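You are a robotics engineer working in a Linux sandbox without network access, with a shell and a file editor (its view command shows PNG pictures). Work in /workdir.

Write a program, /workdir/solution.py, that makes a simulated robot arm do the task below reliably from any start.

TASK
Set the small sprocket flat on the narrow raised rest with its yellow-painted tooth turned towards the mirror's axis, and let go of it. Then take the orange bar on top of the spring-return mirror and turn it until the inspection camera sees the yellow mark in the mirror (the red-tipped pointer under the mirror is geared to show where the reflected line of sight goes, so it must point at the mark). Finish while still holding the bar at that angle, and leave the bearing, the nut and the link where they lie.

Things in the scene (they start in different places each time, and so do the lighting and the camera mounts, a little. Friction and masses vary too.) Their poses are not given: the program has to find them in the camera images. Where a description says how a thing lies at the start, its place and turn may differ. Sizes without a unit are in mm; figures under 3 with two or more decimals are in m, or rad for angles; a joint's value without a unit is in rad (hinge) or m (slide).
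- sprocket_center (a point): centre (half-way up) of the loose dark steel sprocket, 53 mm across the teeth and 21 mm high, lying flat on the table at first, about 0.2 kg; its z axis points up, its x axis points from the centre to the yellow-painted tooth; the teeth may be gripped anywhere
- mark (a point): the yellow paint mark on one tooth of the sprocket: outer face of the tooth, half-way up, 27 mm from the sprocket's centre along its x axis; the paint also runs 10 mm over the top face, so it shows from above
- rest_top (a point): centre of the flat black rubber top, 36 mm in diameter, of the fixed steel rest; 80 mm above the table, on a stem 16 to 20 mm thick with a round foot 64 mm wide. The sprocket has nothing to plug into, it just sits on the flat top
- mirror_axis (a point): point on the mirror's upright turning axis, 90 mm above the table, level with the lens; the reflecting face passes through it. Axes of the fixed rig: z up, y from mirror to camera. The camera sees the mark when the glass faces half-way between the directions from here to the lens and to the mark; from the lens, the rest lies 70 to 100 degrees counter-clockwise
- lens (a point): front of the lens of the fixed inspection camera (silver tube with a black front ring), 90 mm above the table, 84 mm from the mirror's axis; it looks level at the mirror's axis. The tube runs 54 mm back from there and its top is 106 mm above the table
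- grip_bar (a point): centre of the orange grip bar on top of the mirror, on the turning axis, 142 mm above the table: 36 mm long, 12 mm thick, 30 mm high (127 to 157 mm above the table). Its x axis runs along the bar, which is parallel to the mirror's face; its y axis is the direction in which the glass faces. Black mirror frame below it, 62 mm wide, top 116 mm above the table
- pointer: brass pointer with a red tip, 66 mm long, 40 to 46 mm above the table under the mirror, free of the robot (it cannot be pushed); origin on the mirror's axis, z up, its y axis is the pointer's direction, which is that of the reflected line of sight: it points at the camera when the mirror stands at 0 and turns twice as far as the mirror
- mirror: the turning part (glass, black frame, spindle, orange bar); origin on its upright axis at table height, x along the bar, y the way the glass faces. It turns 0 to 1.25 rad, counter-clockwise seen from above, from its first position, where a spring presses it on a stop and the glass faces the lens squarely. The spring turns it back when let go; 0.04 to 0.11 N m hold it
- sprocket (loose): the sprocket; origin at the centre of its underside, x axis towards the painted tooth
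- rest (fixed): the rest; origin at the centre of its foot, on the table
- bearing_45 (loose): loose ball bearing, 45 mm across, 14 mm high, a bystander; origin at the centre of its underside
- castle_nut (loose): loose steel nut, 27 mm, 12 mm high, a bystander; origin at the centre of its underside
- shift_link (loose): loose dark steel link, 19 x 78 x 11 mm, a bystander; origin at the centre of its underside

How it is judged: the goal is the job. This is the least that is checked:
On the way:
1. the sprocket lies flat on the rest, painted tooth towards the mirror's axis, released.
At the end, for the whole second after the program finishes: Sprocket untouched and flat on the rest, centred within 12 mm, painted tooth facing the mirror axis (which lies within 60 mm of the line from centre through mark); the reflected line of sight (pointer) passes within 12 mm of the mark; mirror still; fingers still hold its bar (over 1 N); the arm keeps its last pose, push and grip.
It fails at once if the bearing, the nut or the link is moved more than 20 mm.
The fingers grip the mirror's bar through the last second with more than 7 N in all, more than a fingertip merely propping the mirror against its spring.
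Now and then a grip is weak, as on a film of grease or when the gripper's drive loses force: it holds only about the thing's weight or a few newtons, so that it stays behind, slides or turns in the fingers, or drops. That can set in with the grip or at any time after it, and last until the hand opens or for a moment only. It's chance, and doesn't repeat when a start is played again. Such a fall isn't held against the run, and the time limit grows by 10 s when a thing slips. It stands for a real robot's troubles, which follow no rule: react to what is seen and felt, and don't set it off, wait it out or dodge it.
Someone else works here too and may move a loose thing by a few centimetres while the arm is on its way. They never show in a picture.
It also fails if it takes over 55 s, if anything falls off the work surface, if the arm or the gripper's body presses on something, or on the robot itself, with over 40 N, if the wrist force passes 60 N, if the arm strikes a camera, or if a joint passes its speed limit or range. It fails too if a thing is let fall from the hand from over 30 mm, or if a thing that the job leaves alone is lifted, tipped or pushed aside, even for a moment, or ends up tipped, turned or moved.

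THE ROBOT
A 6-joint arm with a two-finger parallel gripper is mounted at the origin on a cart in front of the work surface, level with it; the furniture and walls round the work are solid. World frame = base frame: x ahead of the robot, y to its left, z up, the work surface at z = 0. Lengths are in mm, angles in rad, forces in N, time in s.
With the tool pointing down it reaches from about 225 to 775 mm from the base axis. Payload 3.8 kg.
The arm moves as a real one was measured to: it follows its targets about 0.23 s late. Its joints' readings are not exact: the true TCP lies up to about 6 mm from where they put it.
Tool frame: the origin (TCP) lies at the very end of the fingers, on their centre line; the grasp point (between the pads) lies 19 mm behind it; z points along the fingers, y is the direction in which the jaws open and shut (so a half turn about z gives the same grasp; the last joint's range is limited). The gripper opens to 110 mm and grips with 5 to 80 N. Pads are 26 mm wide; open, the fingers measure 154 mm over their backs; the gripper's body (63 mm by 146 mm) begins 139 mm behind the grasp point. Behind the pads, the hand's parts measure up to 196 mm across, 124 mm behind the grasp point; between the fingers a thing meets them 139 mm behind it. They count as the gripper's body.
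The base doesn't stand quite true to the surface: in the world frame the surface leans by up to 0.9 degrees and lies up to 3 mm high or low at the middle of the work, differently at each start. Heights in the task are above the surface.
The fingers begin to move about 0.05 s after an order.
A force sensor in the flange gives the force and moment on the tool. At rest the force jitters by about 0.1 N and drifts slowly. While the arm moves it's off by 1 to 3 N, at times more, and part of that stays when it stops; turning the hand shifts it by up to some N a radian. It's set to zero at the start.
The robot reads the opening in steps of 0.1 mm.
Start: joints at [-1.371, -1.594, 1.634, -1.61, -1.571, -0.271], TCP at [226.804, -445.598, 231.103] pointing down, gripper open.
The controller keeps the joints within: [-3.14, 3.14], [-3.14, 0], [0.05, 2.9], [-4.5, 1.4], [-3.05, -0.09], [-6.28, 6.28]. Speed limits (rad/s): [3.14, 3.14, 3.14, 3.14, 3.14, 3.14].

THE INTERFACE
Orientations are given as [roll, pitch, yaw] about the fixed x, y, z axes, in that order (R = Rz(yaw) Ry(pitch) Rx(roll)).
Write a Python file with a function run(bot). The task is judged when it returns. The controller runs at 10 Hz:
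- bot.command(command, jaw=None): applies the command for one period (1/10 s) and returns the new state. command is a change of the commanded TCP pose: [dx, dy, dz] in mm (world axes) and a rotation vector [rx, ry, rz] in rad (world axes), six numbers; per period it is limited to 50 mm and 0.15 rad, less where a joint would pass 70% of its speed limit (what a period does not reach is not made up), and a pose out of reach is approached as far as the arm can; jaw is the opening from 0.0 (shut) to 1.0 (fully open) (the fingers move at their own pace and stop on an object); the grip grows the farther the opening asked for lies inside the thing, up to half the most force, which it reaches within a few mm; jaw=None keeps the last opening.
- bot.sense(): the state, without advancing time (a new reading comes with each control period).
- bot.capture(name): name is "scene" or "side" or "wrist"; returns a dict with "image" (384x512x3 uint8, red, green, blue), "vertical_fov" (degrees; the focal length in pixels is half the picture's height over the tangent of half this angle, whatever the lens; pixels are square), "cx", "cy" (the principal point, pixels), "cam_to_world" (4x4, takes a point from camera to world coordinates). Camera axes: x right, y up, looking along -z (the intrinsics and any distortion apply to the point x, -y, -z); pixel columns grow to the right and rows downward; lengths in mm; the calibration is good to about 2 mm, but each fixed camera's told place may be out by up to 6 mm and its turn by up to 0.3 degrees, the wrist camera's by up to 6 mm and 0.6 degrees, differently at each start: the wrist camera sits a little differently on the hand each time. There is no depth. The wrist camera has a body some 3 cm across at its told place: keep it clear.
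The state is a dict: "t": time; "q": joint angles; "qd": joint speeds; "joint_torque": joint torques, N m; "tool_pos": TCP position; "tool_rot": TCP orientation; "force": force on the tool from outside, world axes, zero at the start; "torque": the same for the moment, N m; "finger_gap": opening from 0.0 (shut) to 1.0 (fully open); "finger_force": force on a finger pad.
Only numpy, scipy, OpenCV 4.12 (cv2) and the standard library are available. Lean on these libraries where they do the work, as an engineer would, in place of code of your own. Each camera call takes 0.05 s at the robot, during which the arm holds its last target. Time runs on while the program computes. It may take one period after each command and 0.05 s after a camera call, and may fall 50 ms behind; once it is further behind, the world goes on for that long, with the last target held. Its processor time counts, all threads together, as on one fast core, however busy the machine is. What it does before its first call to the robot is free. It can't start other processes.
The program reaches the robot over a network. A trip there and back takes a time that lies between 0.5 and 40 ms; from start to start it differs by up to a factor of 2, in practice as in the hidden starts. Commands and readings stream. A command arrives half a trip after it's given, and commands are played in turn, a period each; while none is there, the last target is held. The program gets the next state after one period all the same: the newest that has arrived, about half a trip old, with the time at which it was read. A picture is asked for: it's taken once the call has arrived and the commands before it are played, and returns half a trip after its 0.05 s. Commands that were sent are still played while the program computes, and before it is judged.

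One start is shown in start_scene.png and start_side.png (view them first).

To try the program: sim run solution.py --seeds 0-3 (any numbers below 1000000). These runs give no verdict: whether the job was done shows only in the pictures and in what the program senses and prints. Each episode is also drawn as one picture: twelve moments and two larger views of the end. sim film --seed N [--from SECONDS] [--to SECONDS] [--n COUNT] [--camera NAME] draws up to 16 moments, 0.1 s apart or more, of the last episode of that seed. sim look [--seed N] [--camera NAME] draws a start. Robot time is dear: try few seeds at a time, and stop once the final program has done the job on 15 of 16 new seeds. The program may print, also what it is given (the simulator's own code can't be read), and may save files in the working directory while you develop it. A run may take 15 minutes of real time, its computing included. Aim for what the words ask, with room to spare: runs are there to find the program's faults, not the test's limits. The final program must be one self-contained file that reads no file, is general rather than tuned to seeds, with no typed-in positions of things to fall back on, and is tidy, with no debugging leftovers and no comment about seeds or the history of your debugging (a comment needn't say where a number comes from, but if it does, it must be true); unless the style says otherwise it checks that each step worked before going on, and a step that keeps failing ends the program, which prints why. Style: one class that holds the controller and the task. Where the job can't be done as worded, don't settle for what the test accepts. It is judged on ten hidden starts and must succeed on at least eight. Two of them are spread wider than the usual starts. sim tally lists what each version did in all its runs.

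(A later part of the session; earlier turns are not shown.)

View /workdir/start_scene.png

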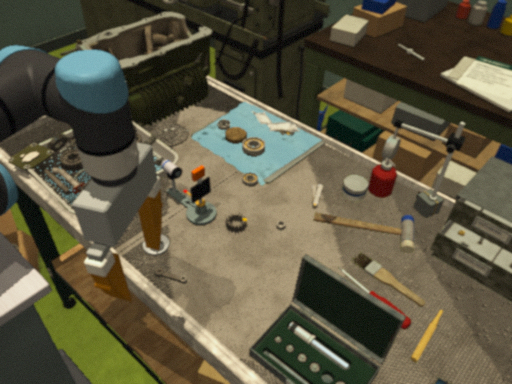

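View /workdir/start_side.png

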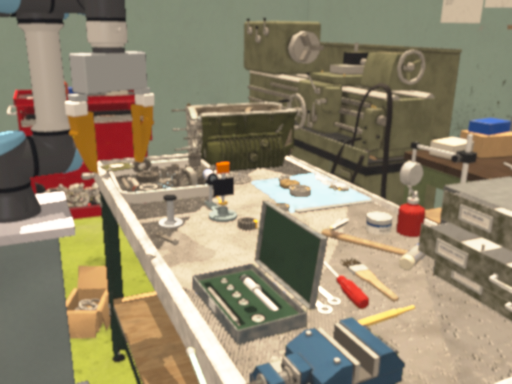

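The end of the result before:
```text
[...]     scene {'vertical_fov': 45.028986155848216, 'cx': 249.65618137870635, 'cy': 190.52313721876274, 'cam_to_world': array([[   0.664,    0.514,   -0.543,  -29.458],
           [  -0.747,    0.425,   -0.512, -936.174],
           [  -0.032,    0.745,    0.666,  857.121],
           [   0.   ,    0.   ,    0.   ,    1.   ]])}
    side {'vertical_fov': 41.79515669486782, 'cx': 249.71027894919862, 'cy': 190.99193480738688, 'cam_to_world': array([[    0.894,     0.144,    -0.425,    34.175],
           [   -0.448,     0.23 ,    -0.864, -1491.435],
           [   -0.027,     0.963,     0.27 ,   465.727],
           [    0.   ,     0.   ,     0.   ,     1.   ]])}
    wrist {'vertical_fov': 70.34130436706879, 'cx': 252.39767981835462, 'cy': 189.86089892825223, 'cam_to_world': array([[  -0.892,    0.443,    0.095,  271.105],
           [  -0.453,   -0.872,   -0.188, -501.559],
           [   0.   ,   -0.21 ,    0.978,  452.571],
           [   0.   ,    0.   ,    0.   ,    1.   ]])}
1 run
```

```bash
cd /workdir; cat > t.py <<'E'
import numpy as np,pickle,cv2
s,o=pickle.load(open('d/e0.pkl','rb'))
def bp(c,u,v,z):
    f=192/np.tan(np.radians(c['vertical_fov'])/2);T=c['cam_to_world']
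    d=T[:3,:3]@[(u-c['cx'])/f,-(v-c['cy'])/f,-1];return (T[:3,3]+d*(z-T[2,3])/d[2]).round()
c=o['scene']
for n,z,pts in [('bar',142,[(242,161),(242,175),(234,157),(245,196),(239,148),(237,159),(198,172)]),('rest',80,[(186,191),(197,232),(178,190),(186,247),(187,184),(181,207)]),('spr',15,[(260,226),(258,297),(250,231),(264,296),(246,283),(241,240)]),('case',0,[(262,345),(305,300),(390,345)]),('lid',130,[(312,246),(405,300)])]:
    print(n,[tuple(bp(c,*p,z)[:2].tolist()) for p in pts])
print(bp(o['wrist'],41,104,21),bp(o['wrist'],27,240,80),bp(o['wrist'],60,223,5))
print(o['wrist'].keys())
E
python3 t.py
```

```text
bar [(624.0, -298.0), (584.0, -335.0), (624.0, -271.0), (533.0, -391.0), (660.0, -255.0), (622.0, -283.0), (524.0, -244.0)]
rest [(500.0, -216.0), (420.0, -341.0), (490.0, -197.0), (373.0, -355.0), (520.0, -198.0), (452.0, -250.0)]
spr [(574.0, -398.0), (410.0, -533.0), (545.0, -390.0), (420.0, -542.0), (421.0, -489.0), (508.0, -393.0)]
case [(335.0, -608.0), (478.0, -610.0), (502.0, -803.0)]
lid [(517.0, -591.0), (520.0, -799.0)]
[ 575. -392.   21.] [ 494. -215.   80.] [ 497. -213.    5.]
dict_keys(['image', 'vertical_fov', 'cx', 'cy', 'cam_to_world'])
```

```bash
cd /workdir; cat > e1.py <<'E'
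import numpy as np, pickle, time
from scipy.spatial.transform import Rotation as R
np.set_printoptions(precision=3,suppress=True,linewidth=200)
def run(bot):
    s=bot.sense(); P=np.array(s['tool_pos']); Y=s['tool_rot'][2]; L=[]
    def go(p,y,jaw=None,w=5):
        nonlocal P,Y
        p=np.array(p,float); n=int(max(np.linalg.norm(p-P)/25,abs(y-Y)/.09,3))+1
        u=np.linspace(0,1,n+1);u=np.diff(3*u*u-2*u**3)
        for k in u: s=bot.command([*((p-P)*k),0,0,(y-Y)*k],jaw)
        P,Y=p,y
        for i in range(w):
            s=bot.command([0]*6,jaw); print(round(s['t'],2),s['tool_pos']-P,s['tool_rot'],s['force'],round(s['finger_gap'],3))
    def cap(n='wrist'): L.append((n,bot.capture(n),bot.sense()))
    cap()
    go([480,-300,270],2.042);cap()
    go([560,-365,130],2.042,w=4);cap();cap('scene');cap('side')
    go([575,-392,60],2.042,w=4);cap()
    go([575,-392,190],2.042,w=0)
    go([620,-300,190],2.042,w=4);cap()
    go([620,-300,190],-0.3,jaw=.3,w=4);cap()
    go([495,-215,190],-0.3,jaw=.48,w=0)
    go([495,-215,130],-0.3,w=4);cap()
    go([495,-215,130],-0.3,jaw=0,w=8);cap()
    pickle.dump(L,open('d/e1.pkl','wb'))
E
sim run e1.py --seeds 0; python3 -c "
import cv2,numpy as np,pickle
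L=pickle.load(open('d/e1.pkl','rb'))
im=[cv2.resize(c['image'][...,::-1],None,fx=2,fy=2,interpolation=cv2.INTER_CUBIC) for n,c,s in L if n=='wrist']
cv2.imwrite('m.png',np.vstack([np.hstack(im[:2]),np.hstack(im[2:4])]))
cv2.imwrite('m2.png',np.vstack([np.hstack(im[4:6]),np.hstack(im[6:8])]))"
```

View /workdir/m.png

View /workdir/m2.png

```text
seed 0: ran (12.78 s)
  peaks (forces smoothed over 0.04 s; joint_speed as a share of its limit): {'wrist_N': 1.74, 'joint_speed': 0.41}
  printed:
    1.36 [-14.387  -9.221  -2.124] [3.141 0.    2.043] [ 0.478  1.694 -0.658] 1.0
    1.46 [-6.485 -4.188 -0.918] [3.141 0.    2.043] [ 0.47   0.219 -0.613] 1.0
    1.56 [-2.796 -1.81  -0.436] [ 3.142 -0.     2.042] [-0.565  0.297 -0.178] 1.0
    1.66 [-1.17  -0.77  -0.188] [3.142 0.    2.042] [ 0.242  0.283 -0.157] 1.0
    1.76 [-0.489 -0.319 -0.082] [ 3.142 -0.     2.042] [-0.07   0.132 -0.637] 1.0
    2.62 [-10.921   8.656  19.748] [-3.141 -0.001  2.042] [ 0.485 -0.395 -1.418] 1.0
    2.72 [-5.095  3.995  8.781] [-3.141 -0.001  2.042] [ 0.301  0.899 -1.772] 1.0
    2.82 [-2.244  1.755  3.771] [-3.141 -0.001  2.042] [ 0.11   0.043 -0.436] 1.0
    2.92 [-0.97   0.754  1.562] [-3.141 -0.     2.042] [ 0.238  0.299 -0.24 ] 1.0
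    3.59 [-4.109  7.614 20.309] [-3.141 -0.     2.042] [-0.151  0.359 -1.184] 1.0
    3.69 [-2.055  3.604  9.25 ] [-3.141 -0.001  2.042] [-0.225 -0.301 -0.862] 1.0
    3.79 [-0.938  1.615  3.95 ] [-3.141 -0.001  2.042] [-0.079 -0.238 -0.223] 1.0
    3.89 [-0.418  0.698  1.653] [-3.141 -0.     2.042] [-0.12   0.129 -0.346] 1.0
    5.15 [ -9.383 -20.584  -0.285] [ 3.141 -0.     2.042] [-1.38   0.595 -1.018] 1.0
    5.25 [-4.191 -9.395 -0.06 ] [3.141 0.    2.043] [ 0.055 -0.451  0.007] 1.0
    5.35 [-1.787 -4.054 -0.008] [3.141 0.    2.043] [0.05  0.773 0.243] 1.0
    5.45 [-0.746 -1.712  0.001] [3.142 0.    2.042] [-0.298 -0.053  0.03 ] 1.0
    8.31 [-0.001 -0.009 -0.001] [ 3.142  0.    -0.269] [  3.298 -17.233   0.143] 0.3
    8.41 [ 0.004 -0.002 -0.005] [-3.142  0.    -0.286] [  3.184 -17.3     0.15 ] 0.3
    8.51 [0.005 0.002 0.008] [ 3.142  0.    -0.294] [  3.457 -16.861  -0.109] 0.3
    8.61 [ 0.005 -0.008  0.001] [ 3.142  0.    -0.297] [  3.362 -17.356  -0.103] 0.3
    9.87 [ 0.918 -0.641 17.287] [-3.141  0.    -0.3  ] [  3.11  -16.95   -1.201] 0.48
    9.97 [ 0.337 -0.234  7.923] [-3.141  0.001 -0.3  ] [  2.464 -17.022  -1.259] 0.48
    10.07 [ 0.125 -0.096  3.45 ] [-3.141  0.001 -0.3  ] [  3.562 -16.578  -0.452] 0.48
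    10.17 [ 0.05  -0.043  1.47 ] [-3.141  0.    -0.3  ] [  3.541 -16.292   0.041] 0.48
    10.72 [ 0.008 -0.003  0.004] [-3.142  0.    -0.3  ] [  3.595 -17.048   0.082] 0.004
    10.82 [ 0.007 -0.005  0.006] [-3.142  0.    -0.3  ] [  3.753 -16.975   0.219] 0.004
    10.93 [ 0.006 -0.004  0.001] [-3.142  0.    -0.3  ] [  3.688 -16.782   0.087] 0.004
    11.03 [ 0.006 -0.004  0.001] [-3.142  0.    -0.3  ] [  3.655 -16.689   0.337] 0.004
    11.12 [ 0.004 -0.01   0.008] [-3.142 -0.    -0.3  ] [  3.836 -16.9     0.178] 0.004
    11.22 [ 0.014 -0.01   0.008] [-3.142 -0.    -0.3  ] [  3.93  -16.887   0.335] 0.004
    11.32 [ 0.005  0.005 -0.004] [-3.142  0.    -0.3  ] [  3.641 -16.76    0.199] 0.004
    11.43 [ 0.014 -0.007  0.015] [ 3.142 -0.    -0.3  ] [  3.873 -16.87    0.306] 0.004
seed 0 drawn, picture: /workdir/pics/film_2_0.png
1 run
```

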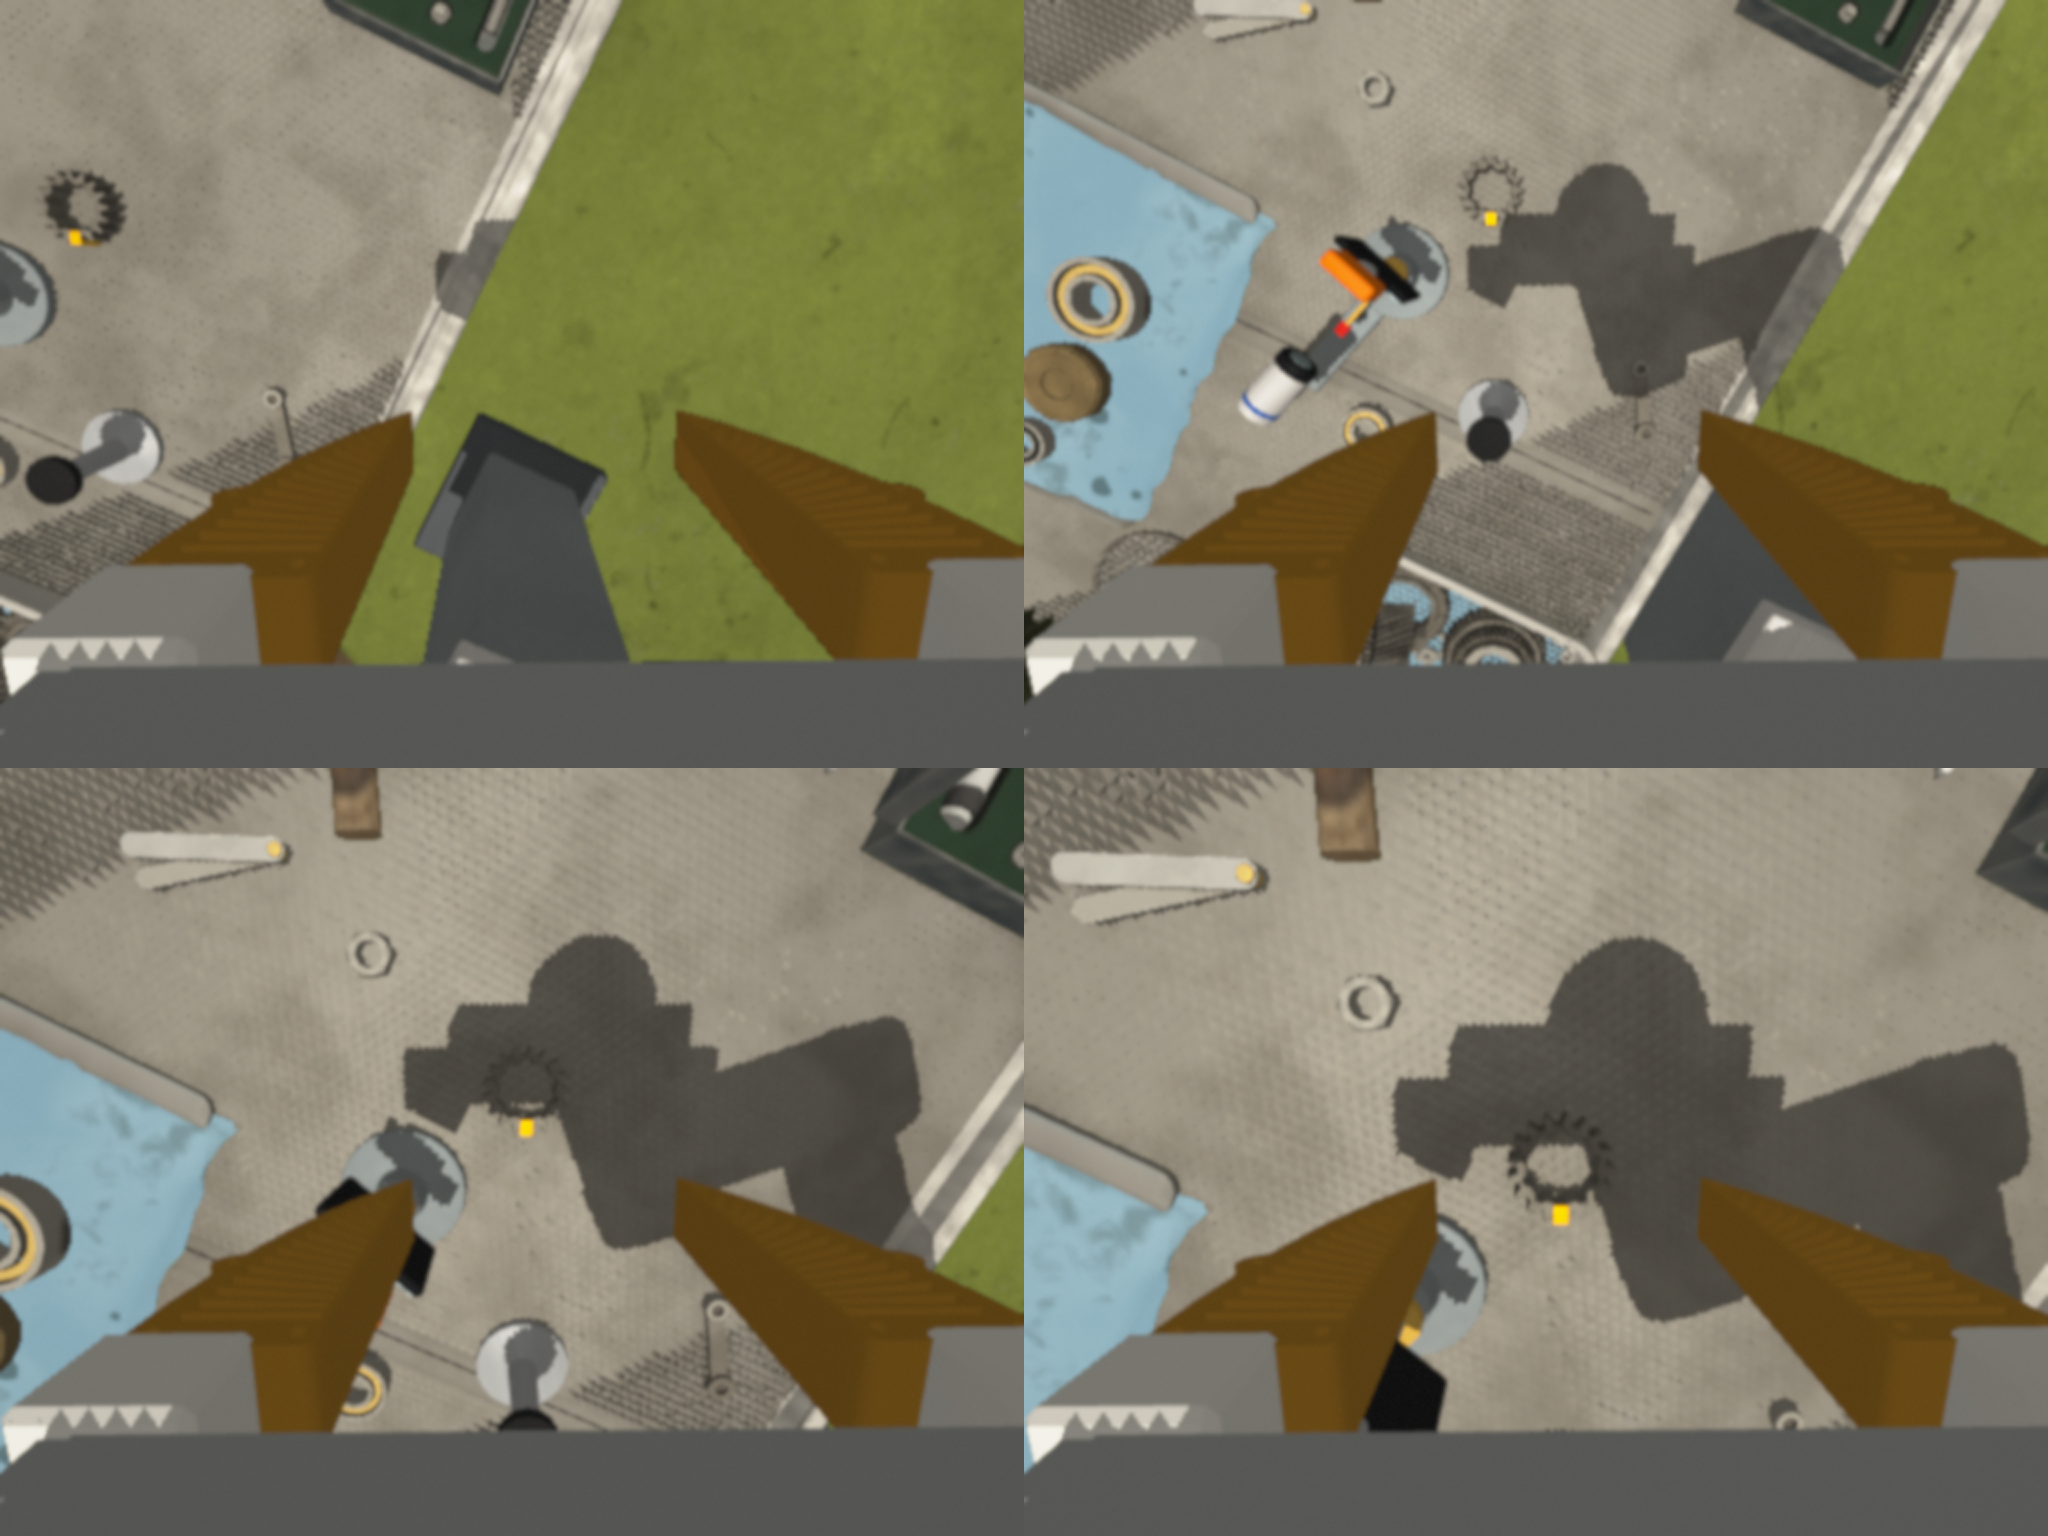

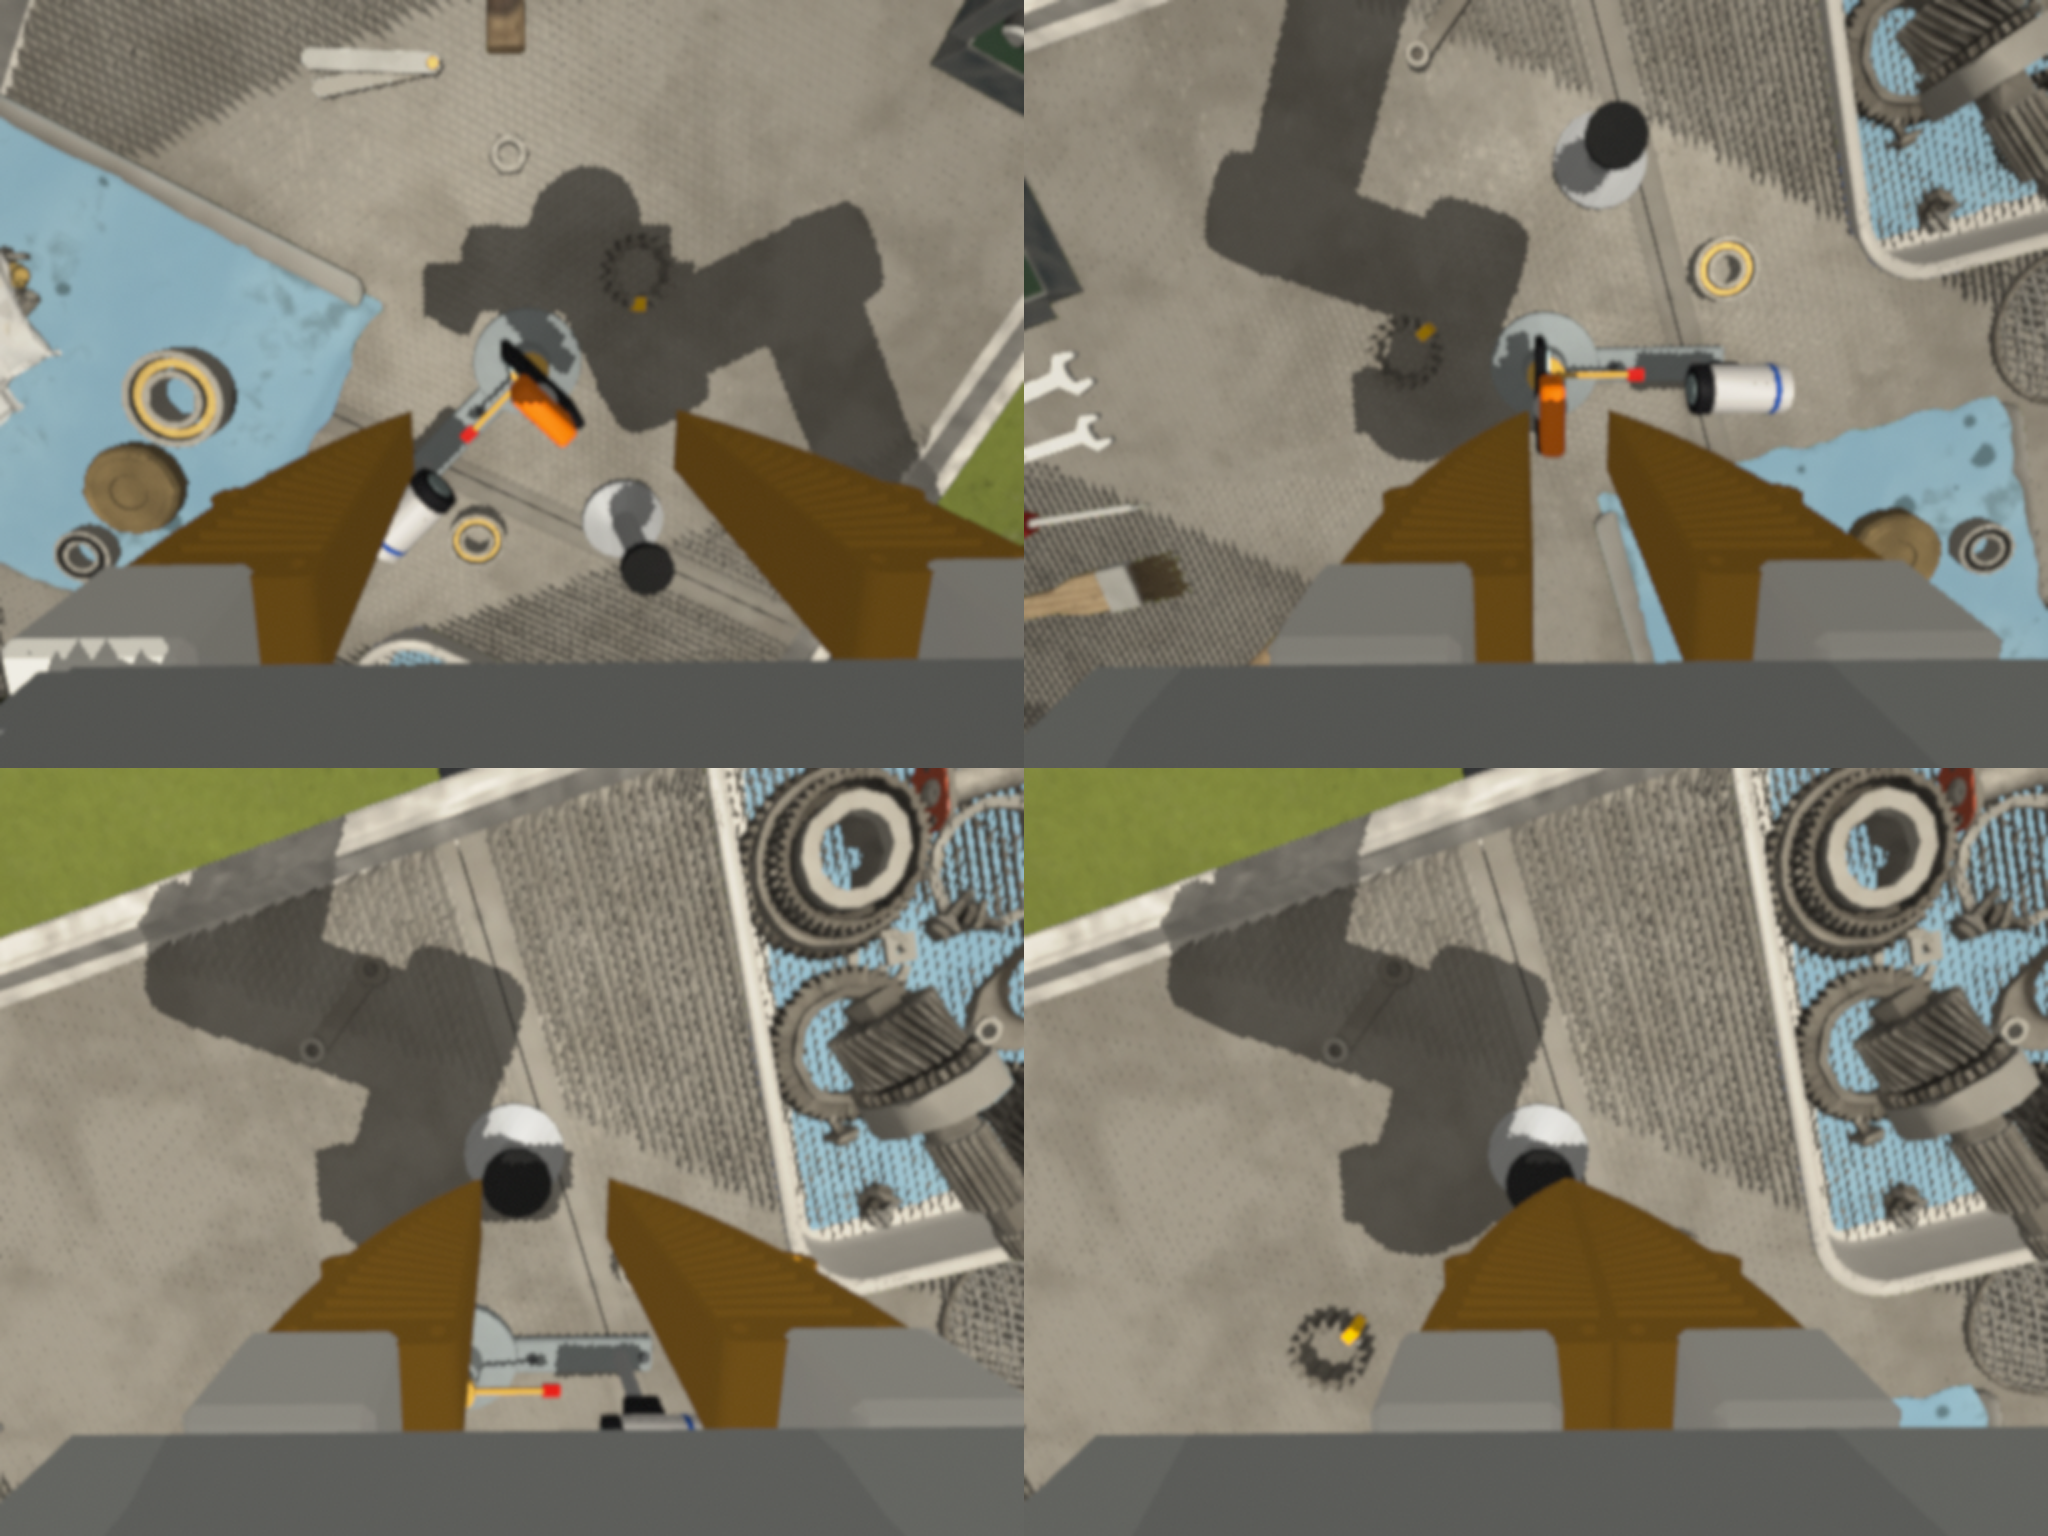

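```bash
cd /workdir; cat > u.py <<'E'
import numpy as np,pickle,cv2
from scipy.spatial.transform import Rotation as R
np.set_printoptions(precision=2,suppress=True,linewidth=200)
def F(c): return 192/np.tan(np.radians(c['vertical_fov'])/2)
def bp(c,u,v,z):
    f=F(c);T=c['cam_to_world']
    d=T[:3,:3]@[(u-c['cx'])/f,-(v-c['cy'])/f,-1];return (T[:3,3]+d*(z-T[2,3])/d[2])
def pr(c,p):
    T=c['cam_to_world'];q=(np.array(p)-T[:3,3])@T[:3,:3];f=F(c)
    return np.stack([c['cx']+f*q[...,0]/-q[...,2],c['cy']-f*q[...,1]/-q[...,2]],-1)
def crop(c,p,h=32,k=6):
    u,v=pr(c,p); return cv2.resize(cv2.getRectSubPix(c['image'],(2*h,2*h),(round(u)+.5,round(v)+.5))[...,::-1],None,fx=k,fy=k,interpolation=cv2.INTER_CUBIC)
E
cat > t.py <<'E'
from u import *
L=pickle.load(open('d/e1.pkl','rb'))
ims=[crop(c,[575,-392,15]) for n,c,s in L if 1]
ims.pop(8)
ims+=[crop(L[i][1],[620,-300,130]) for i in (1,6,7)]
g=lambda i:(255*(i/255.)**.7).astype('uint8')
cv2.imwrite('m.png',g(np.vstack([np.hstack(ims[i:i+4]) for i in (0,4,8)])))
for n,c,s in L:
    if n!='wrist':continue
    Rt=R.from_euler('xyz',s['tool_rot']).as_matrix();T=c['cam_to_world']
    print('cam in tool',Rt.T@(T[:3,3]-s['tool_pos']),R.from_matrix(Rt.T@T[:3,:3]).as_euler('xyz',degrees=True))
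    g=s['finger_gap']*55
    print(' tips',[pr(c,s['tool_pos']+Rt@[x,y,0]) for y in(g,-g) for x in(-13,13)])
    h=cv2.cvtColor(c['image'],cv2.COLOR_RGB2HSV)
    for nm,m,z in [('yel',cv2.inRange(h,(21,170,90),(32,255,255)),21),('red',cv2.inRange(h,(0,160,90),(5,255,255))|cv2.inRange(h,(175,160,90),(180,255,255)),45),('blk',cv2.inRange(h,(0,0,0),(180,255,48)),80)]:
        k,l,st,ce=cv2.connectedComponentsWithStats(m)
        for i in range(1,k):
            p=bp(c,*ce[i],z)
            if st[i,4]>8 and(nm!='blk' or np.linalg.norm(p[:2]-[495,-215])<30):print('  ',nm,st[i,4],ce[i],p,np.median(h[l==i],0))
    print('  finger',h[260,150],h[260,400],h[300,145])
E
python3 t.py
```

View /workdir/m.png

View /workdir/pics/film_2_0.png

```text
cam in tool [ -69.97   14.1  -221.47] [167.85  -0.   -89.95]
 tips [array([203.67, 200.74]), array([204.84, 230.09]), array([334.87, 200.63]), array([332.97, 229.98])]
   yel 41 [ 37.8  118.46] [ 573.19 -369.57   21.  ] [ 22. 216. 232.]
   yel 78 [377.5  217.46] [  23.12 -470.87   21.  ] [ 22.  182.5  95. ]
   yel 25 [430.  236.6] [ -73.78 -482.32   21.  ] [ 22. 183.  95.]
   yel 11 [449.   242.27] [-108.27 -488.42   21.  ] [ 22. 184.  94.]
   yel 9 [195.44 259.  ] [ 261.18 -266.47   21.  ] [ 21. 182.  91.]
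   yel 18 [487.89 262.39] [-189.56 -488.32   21.  ] [ 22. 183.  94.]
   yel 12 [504.5 270.5] [-224.55 -489.02   21.  ] [ 22.  182.5  96. ]
   yel 11 [187.91 277.  ] [ 258.85 -229.64   21.  ] [ 22. 179.  91.]
   blk 452 [ 27.   239.55] [ 493.85 -215.49   80.  ] [20. 19. 41.]
  finger [ 19 202  97] [ 18 199  91] [ 19 203 103]
cam in tool [ -69.98   13.91 -221.45] [167.85   0.   -89.95]
 tips [array([203.44, 200.76]), array([204.61, 230.11]), array([334.65, 200.65]), array([332.75, 230.01])]
   yel 32 [232.94 108.91] [ 569.07 -373.86   21.  ] [ 25. 224. 246.]
   yel 38 [382.5  218.84] [ 244.1 -324.8   21. ] [ 22.  182.5  95. ]
   yel 42 [428.5  235.81] [ 151.3  -335.48   21.  ] [ 22. 183.  95.]
   yel 12 [456.42 244.17] [  95.98 -345.25   21.  ] [ 22. 184.  94.]
   yel 22 [480.5  258.82] [  38.52 -341.65   21.  ] [ 22.  181.5  94. ]
   yel 9 [507.   271.67] [ -22.09 -343.03   21.  ] [ 22. 183.  96.]
   red 35 [158.66 164.31] [ 637.03 -239.05   45.  ] [  1. 201. 215.]
   blk 298 [232.04 218.87] [ 491.16 -220.91   80.  ] [30. 17. 42.]
  finger [ 19 202  97] [ 18 201  89] [ 19 203 103]
cam in tool [ -69.59   13.91 -222.04] [167.84   0.   -89.95]
 tips [array([203.54, 200.09]), array([204.71, 229.39]), array([334.46, 199.98]), array([332.57, 229.28])]
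   yel 50 [262.6  179.14] [ 565.92 -374.31   21.  ] [ 25. 232. 247.]
   yel 46 [488.87 262.91] [ 247.4  -410.14   21.  ] [ 22. 182.  93.]
   blk 180 [263.02 325.73] [ 493.6  -231.15   80.  ] [23. 18. 37.]
  finger [ 19 202  96] [ 19 206  88] [ 19 203 102]
cam in tool [ -69.73   14.09 -222.01] [167.85   0.   -89.95]
 tips [array([203.76, 200.27]), array([204.92, 229.57]), array([334.68, 200.16]), array([332.79, 229.46])]
   yel 72 [267.79 222.62] [ 564.17 -373.89   21.  ] [ 25. 253. 249.]
   yel 23 [191.74 283.26] [ 604.81 -277.37   21.  ] [ 21. 171. 232.]
  finger [ 19 200  98] [ 18 202  91] [ 19 204 104]
cam in tool [ -70.36   13.62 -221.47] [167.85  -0.   -89.96]
 tips [array([203.12, 201.19]), array([204.3 , 230.51]), array([334.27, 201.09]), array([332.38, 230.42])]
   yel 37 [319.49 151.7 ] [ 565.64 -375.4    21.  ] [ 22. 215. 129.]
   yel 30 [484.5  260.73] [ 253.28 -345.7    21.  ] [ 22. 182.  92.]
   red 38 [233.5 217. ] [ 633.86 -240.38   45.  ] [  1.  204.  222.5]
   blk 472 [322.82 283.47] [ 488.62 -222.16   80.  ] [23. 19. 40.]
  finger [ 19 206  94] [ 18 199  87] [ 19 207 100]
cam in tool [ -69.96   14.16 -221.47] [167.85   0.   -90.  ]
 tips [array([249.62, 200.68]), array([249.68, 230.03]), array([288.93, 200.68]), array([288.08, 230.03])]
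   yel 46 [200.24 165.54] [ 573.07 -378.86   21.  ] [ 22. 222. 129.]
   red 48 [305.88 187.06] [ 642.2  -244.84   45.  ] [  1. 206. 214.]
   red 22 [  0.82 262.36] [ 619.9 -698.9   45. ] [  2.  185.   94.5]
   blk 729 [295.53  67.62] [ 495.94 -225.45   80.  ] [30. 14. 41.]
  finger [ 21  37 157] [ 17 121  95] [ 23  20 116]
cam in tool [ -69.93   14.11 -221.96] [167.86   0.   -89.95]
 tips [array([237.82, 200.54]), array([238.19, 229.83]), array([300.66, 200.48]), array([299.56, 229.78])]
   red 46 [275.5  310.54] [ 646.64 -245.99   45.  ] [  2.  216.5 226. ]
   blk 890 [257.88 207.38] [ 499.59 -225.29   80.  ] [30. 11. 25.]
  finger [ 20  44 146] [ 19 204 109] [ 27  18 127]
cam in tool [ -69.97   14.09 -221.47] [167.85   0.   -89.95]
 tips [array([268.98, 200.68]), array([268.61, 230.03]), array([269.55, 200.68]), array([269.17, 230.03])]
   yel 90 [164.42 280.57] [ 575.52 -377.91   21.  ] [ 22. 237. 182.]
   blk 539 [255.04 202.56] [ 493.38 -226.48   80.  ] [30. 11. 25.]
  finger [ 19  45 142] [ 20  39 162] [21 43 60]
```

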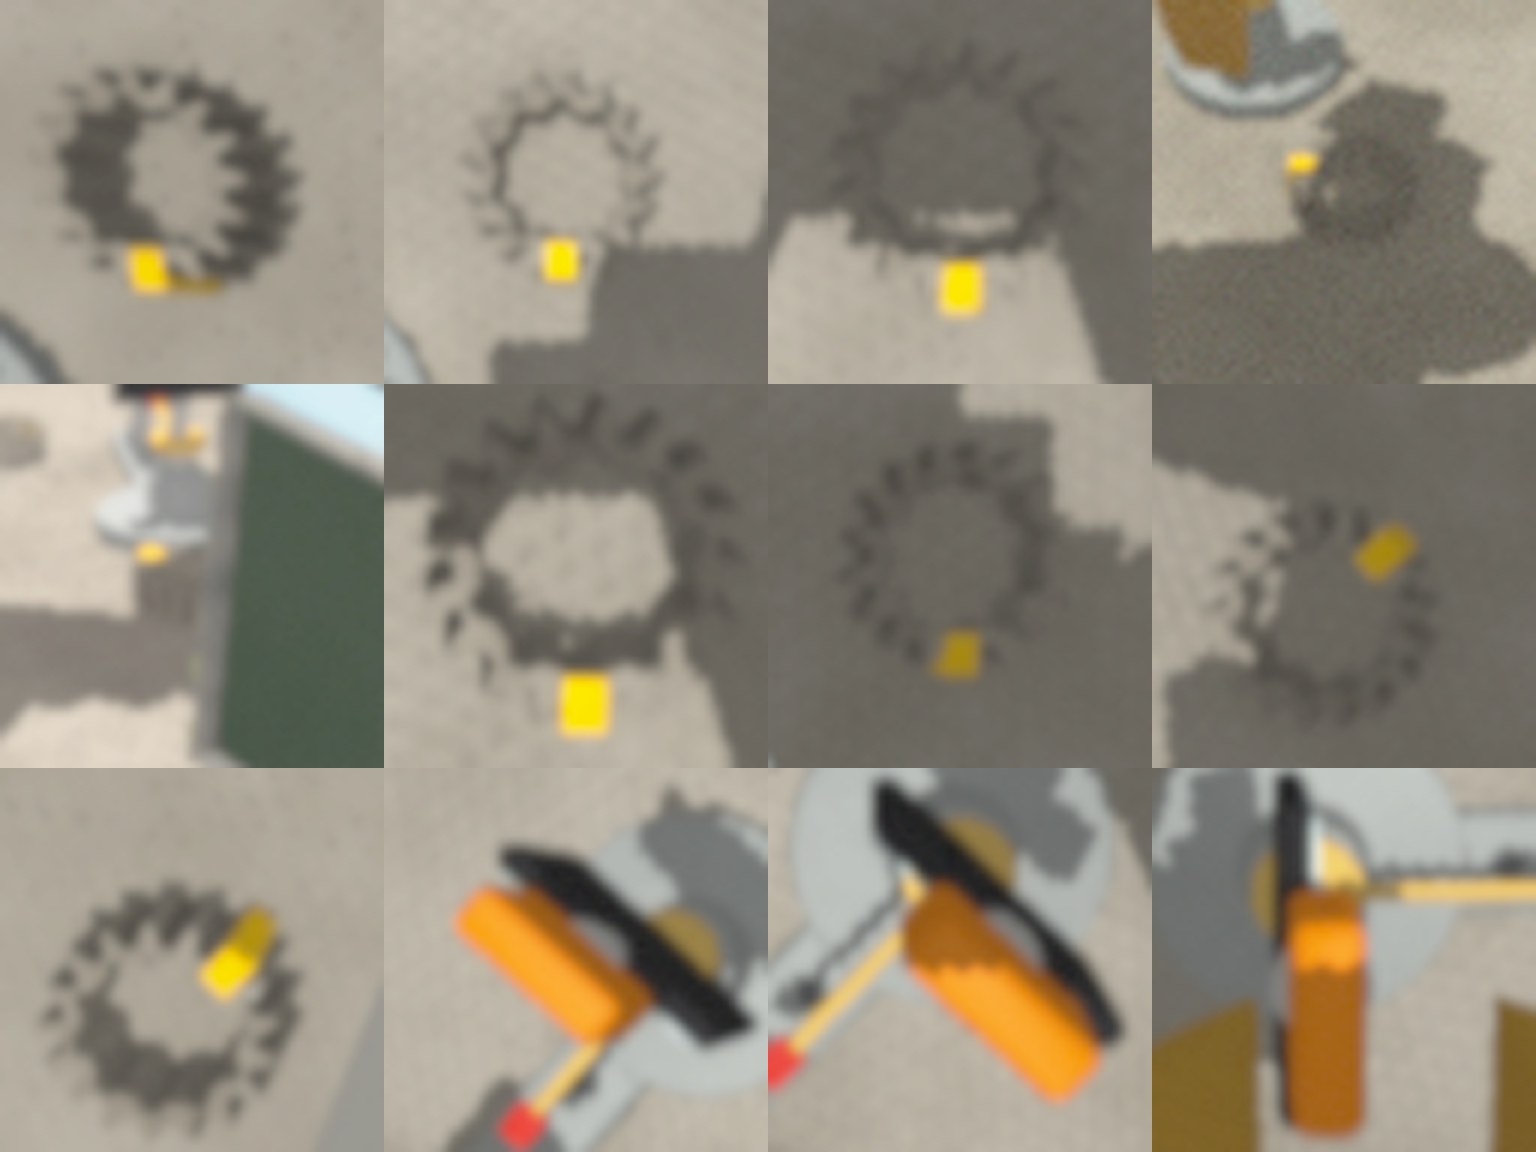

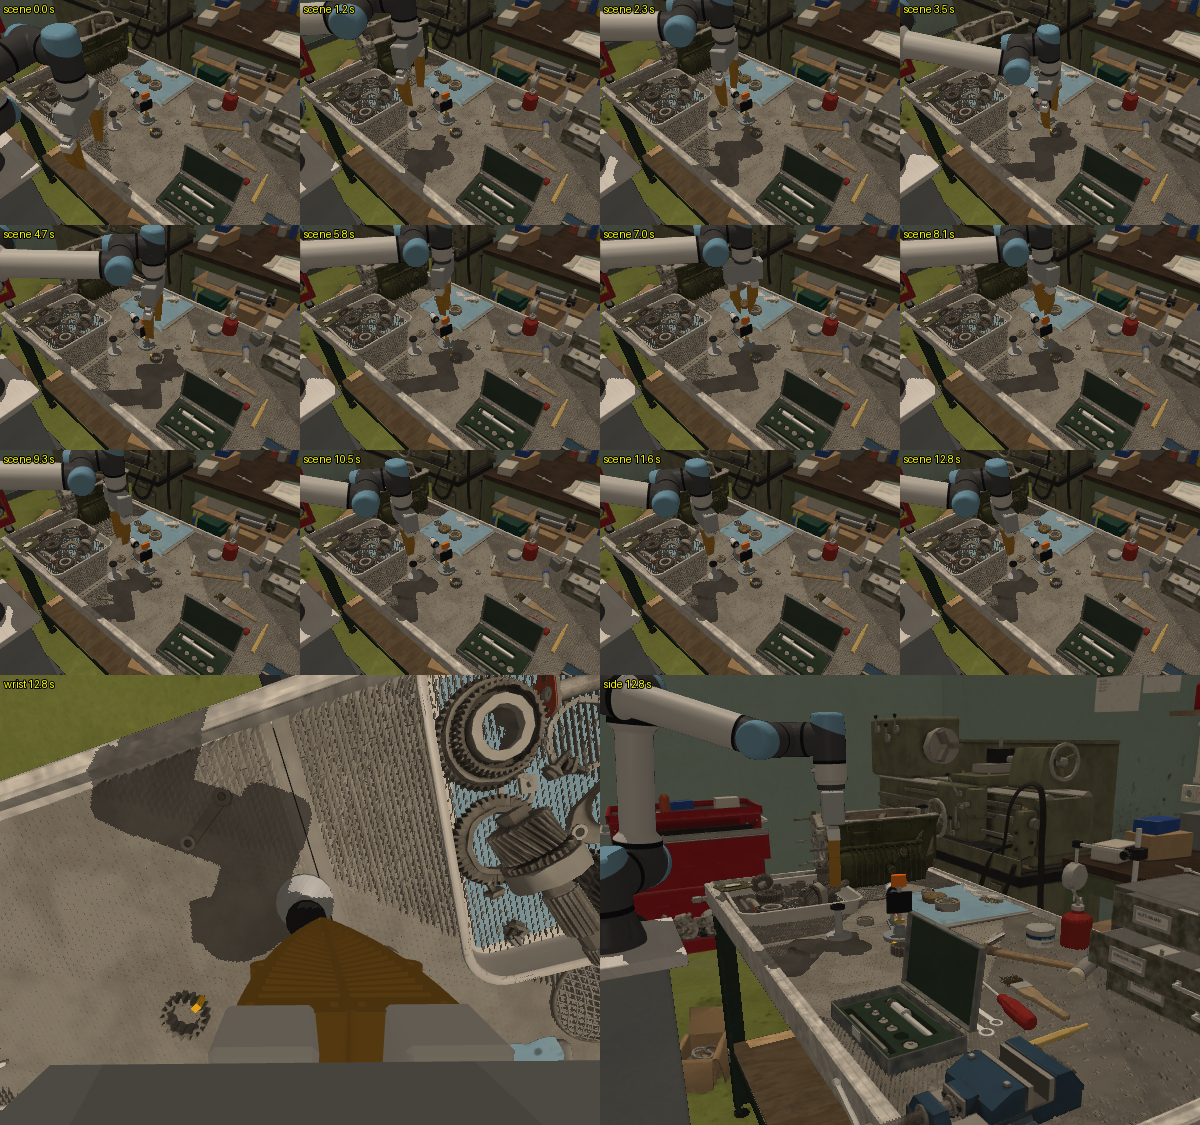

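```bash
cd /workdir; cat > t.py <<'E'
from u import *
from scipy.optimize import minimize
L=[l for l in pickle.load(open('d/e1.pkl','rb')) if l[0]=='wrist']
K=2;H=44
g=(np.arange(2*H*K+1)-H*K)/K;X,Y=np.meshgrid(g,g)
def rect(c,p,z):
    uv=pr(c,np.stack([X+p[0],Y+p[1],0*X+z],-1)).astype('f4');return cv2.remap(c['image'],uv[...,0],uv[...,1],cv2.INTER_CUBIC)
def bpf(a,s): return cv2.GaussianBlur(a,(0,0),s*K)-cv2.GaussianBlur(a,(0,0),4*K)
def tm(c,p,dx,dy,a,N,rb,rr,rt=26.5):
    C=c['cam_to_world'][:3,3]; o=0
    for i,d in enumerate(np.linspace(0,21,8)):
        k=d/(C[2]-21);x=X-dx+(X+p[0]-C[0])*k;y=Y-dy+(Y+p[1]-C[1])*k
        r=np.hypot(x,y);ph=np.abs(((np.arctan2(y,x)-a)*N/2/np.pi+.5)%1-.5)
        m=np.clip((np.interp(ph,[.08,.4],[rt,rr])-r)+.5,0,1)*np.clip((r-rb)*2+.5,0,1)
        if i==0:t=m
        o=np.maximum(o,m)
    return (o-t).astype('f4')
ims=[];ts=[]
for i,p in [(0,(580,-390)),(1,(579,-393)),(3,(574,-393)),(5,(582,-399)),(7,(586,-399))]:
    c=L[i][1];im=rect(c,p,21);G=bpf(np.log(im.max(2).astype('f4')),.3);ok=(np.hypot(X,Y)<38)&(cv2.dilate((im[...,0].astype(int)-im[...,2]>50).astype('u1'),np.ones((9,9)))==0)
    s=(c['cam_to_world'][2,3]-21)/272*.8
    for N in(15,16,17,18):
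        f=lambda v:np.corrcoef(bpf(tm(c,p,v[0],v[1],v[2]/20,N,v[3],v[4]),s)[ok],G[ok])[0,1]
        x0=np.array([0,0,2.04*20,16,20]);r=minimize(f,x0,method='Nelder-Mead',options=dict(initial_simplex=np.vstack([x0,x0+np.eye(5)*1.5]),xatol=.05,fatol=1e-3))
        print(i,N,round(r.fun,2),r.x)
    ims.append(cv2.resize(im[...,::-1],None,fx=2,fy=2))
cv2.imwrite('m.png',np.hstack(ims))
for i,pts in [(1,[(160,135),(170,140),(175,143)]),(4,[(263,196),(280,212)]),(5,[(263,215),(263,196),(263,189),(290,187)])]:
    im=L[i][1]['image'];h=cv2.cvtColor(im,cv2.COLOR_RGB2HSV)
    print([(im[v,u],h[v,u]) for u,v in pts])
im=L[0][1]['image'][...,::-1]
cv2.imwrite('m2.png',cv2.resize(np.vstack([im[190:260,170:370],L[1][1]['image'][190:260,170:370,::-1]]),None,fx=8,fy=8,interpolation=cv2.INTER_NEAREST))
E
python3 t.py
```

View /workdir/m2.png

```text
0 15 -0.74 [ 1.79 -1.   38.15 18.93 21.04]
0 16 -0.82 [ 2.62 -0.45 40.5  18.52 21.22]
0 17 -0.83 [ 3.53  0.14 42.53 17.94 21.85]
0 18 -0.79 [ 4.62  0.47 37.16 17.21 23.  ]
1 15 -0.54 [ 0.43 -1.63 38.55 17.81 23.19]
1 16 -0.62 [-0.67 -0.48 41.76 18.96 21.92]
1 17 -0.62 [ 0.31 -1.11 42.27 18.14 21.81]
1 18 -0.56 [ 1.2  -1.69 42.84 17.27 23.47]
3 15 -0.47 [ 1.22 -3.1  42.31 18.65 21.11]
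3 16 -0.44 [-1.31  0.94 42.42 16.24 20.77]
3 17 -0.58 [ 0.23 -1.26 42.56 17.61 21.53]
3 18 -0.53 [-0.73 -0.47 39.45 17.03 22.33]
5 15 -0.46 [ 1.99 -2.54 38.55 17.83 21.32]
5 16 -0.53 [ 1.33 -0.25 42.45 19.36 20.66]
5 17 -0.58 [ 1.85 -1.55 42.27 18.56 20.84]
5 18 -0.52 [ 2.31 -2.88 42.14 17.6  22.13]
7 15 -0.66 [ 1.47 -2.12 41.72 19.19 21.62]
7 16 -0.78 [ 2.1  -2.65 42.21 18.97 21.43]
7 17 -0.82 [ 2.96 -3.69 42.44 18.44 21.91]
7 18 -0.77 [ 3.87 -4.68 35.67 17.76 23.18]
[(array([250, 143,  24], dtype=uint8), array([ 16, 231, 250], dtype=uint8)), (array([209, 101,  12], dtype=uint8), array([ 14, 240, 209], dtype=uint8)), (array([146,  70,   8], dtype=uint8), array([ 13, 241, 146], dtype=uint8))]
[(array([141,  69,  12], dtype=uint8), array([ 13, 233, 141], dtype=uint8)), (array([245, 131,  11], dtype=uint8), array([ 15, 244, 245], dtype=uint8))]
[(array([140,  69,  10], dtype=uint8), array([ 14, 237, 140], dtype=uint8)), (array([247, 134,  12], dtype=uint8), array([ 16, 243, 247], dtype=uint8)), (array([129,  62,  12], dtype=uint8), array([ 13, 231, 129], dtype=uint8)), (array([225, 180,  85], dtype=uint8), array([ 20, 159, 225], dtype=uint8))]
```

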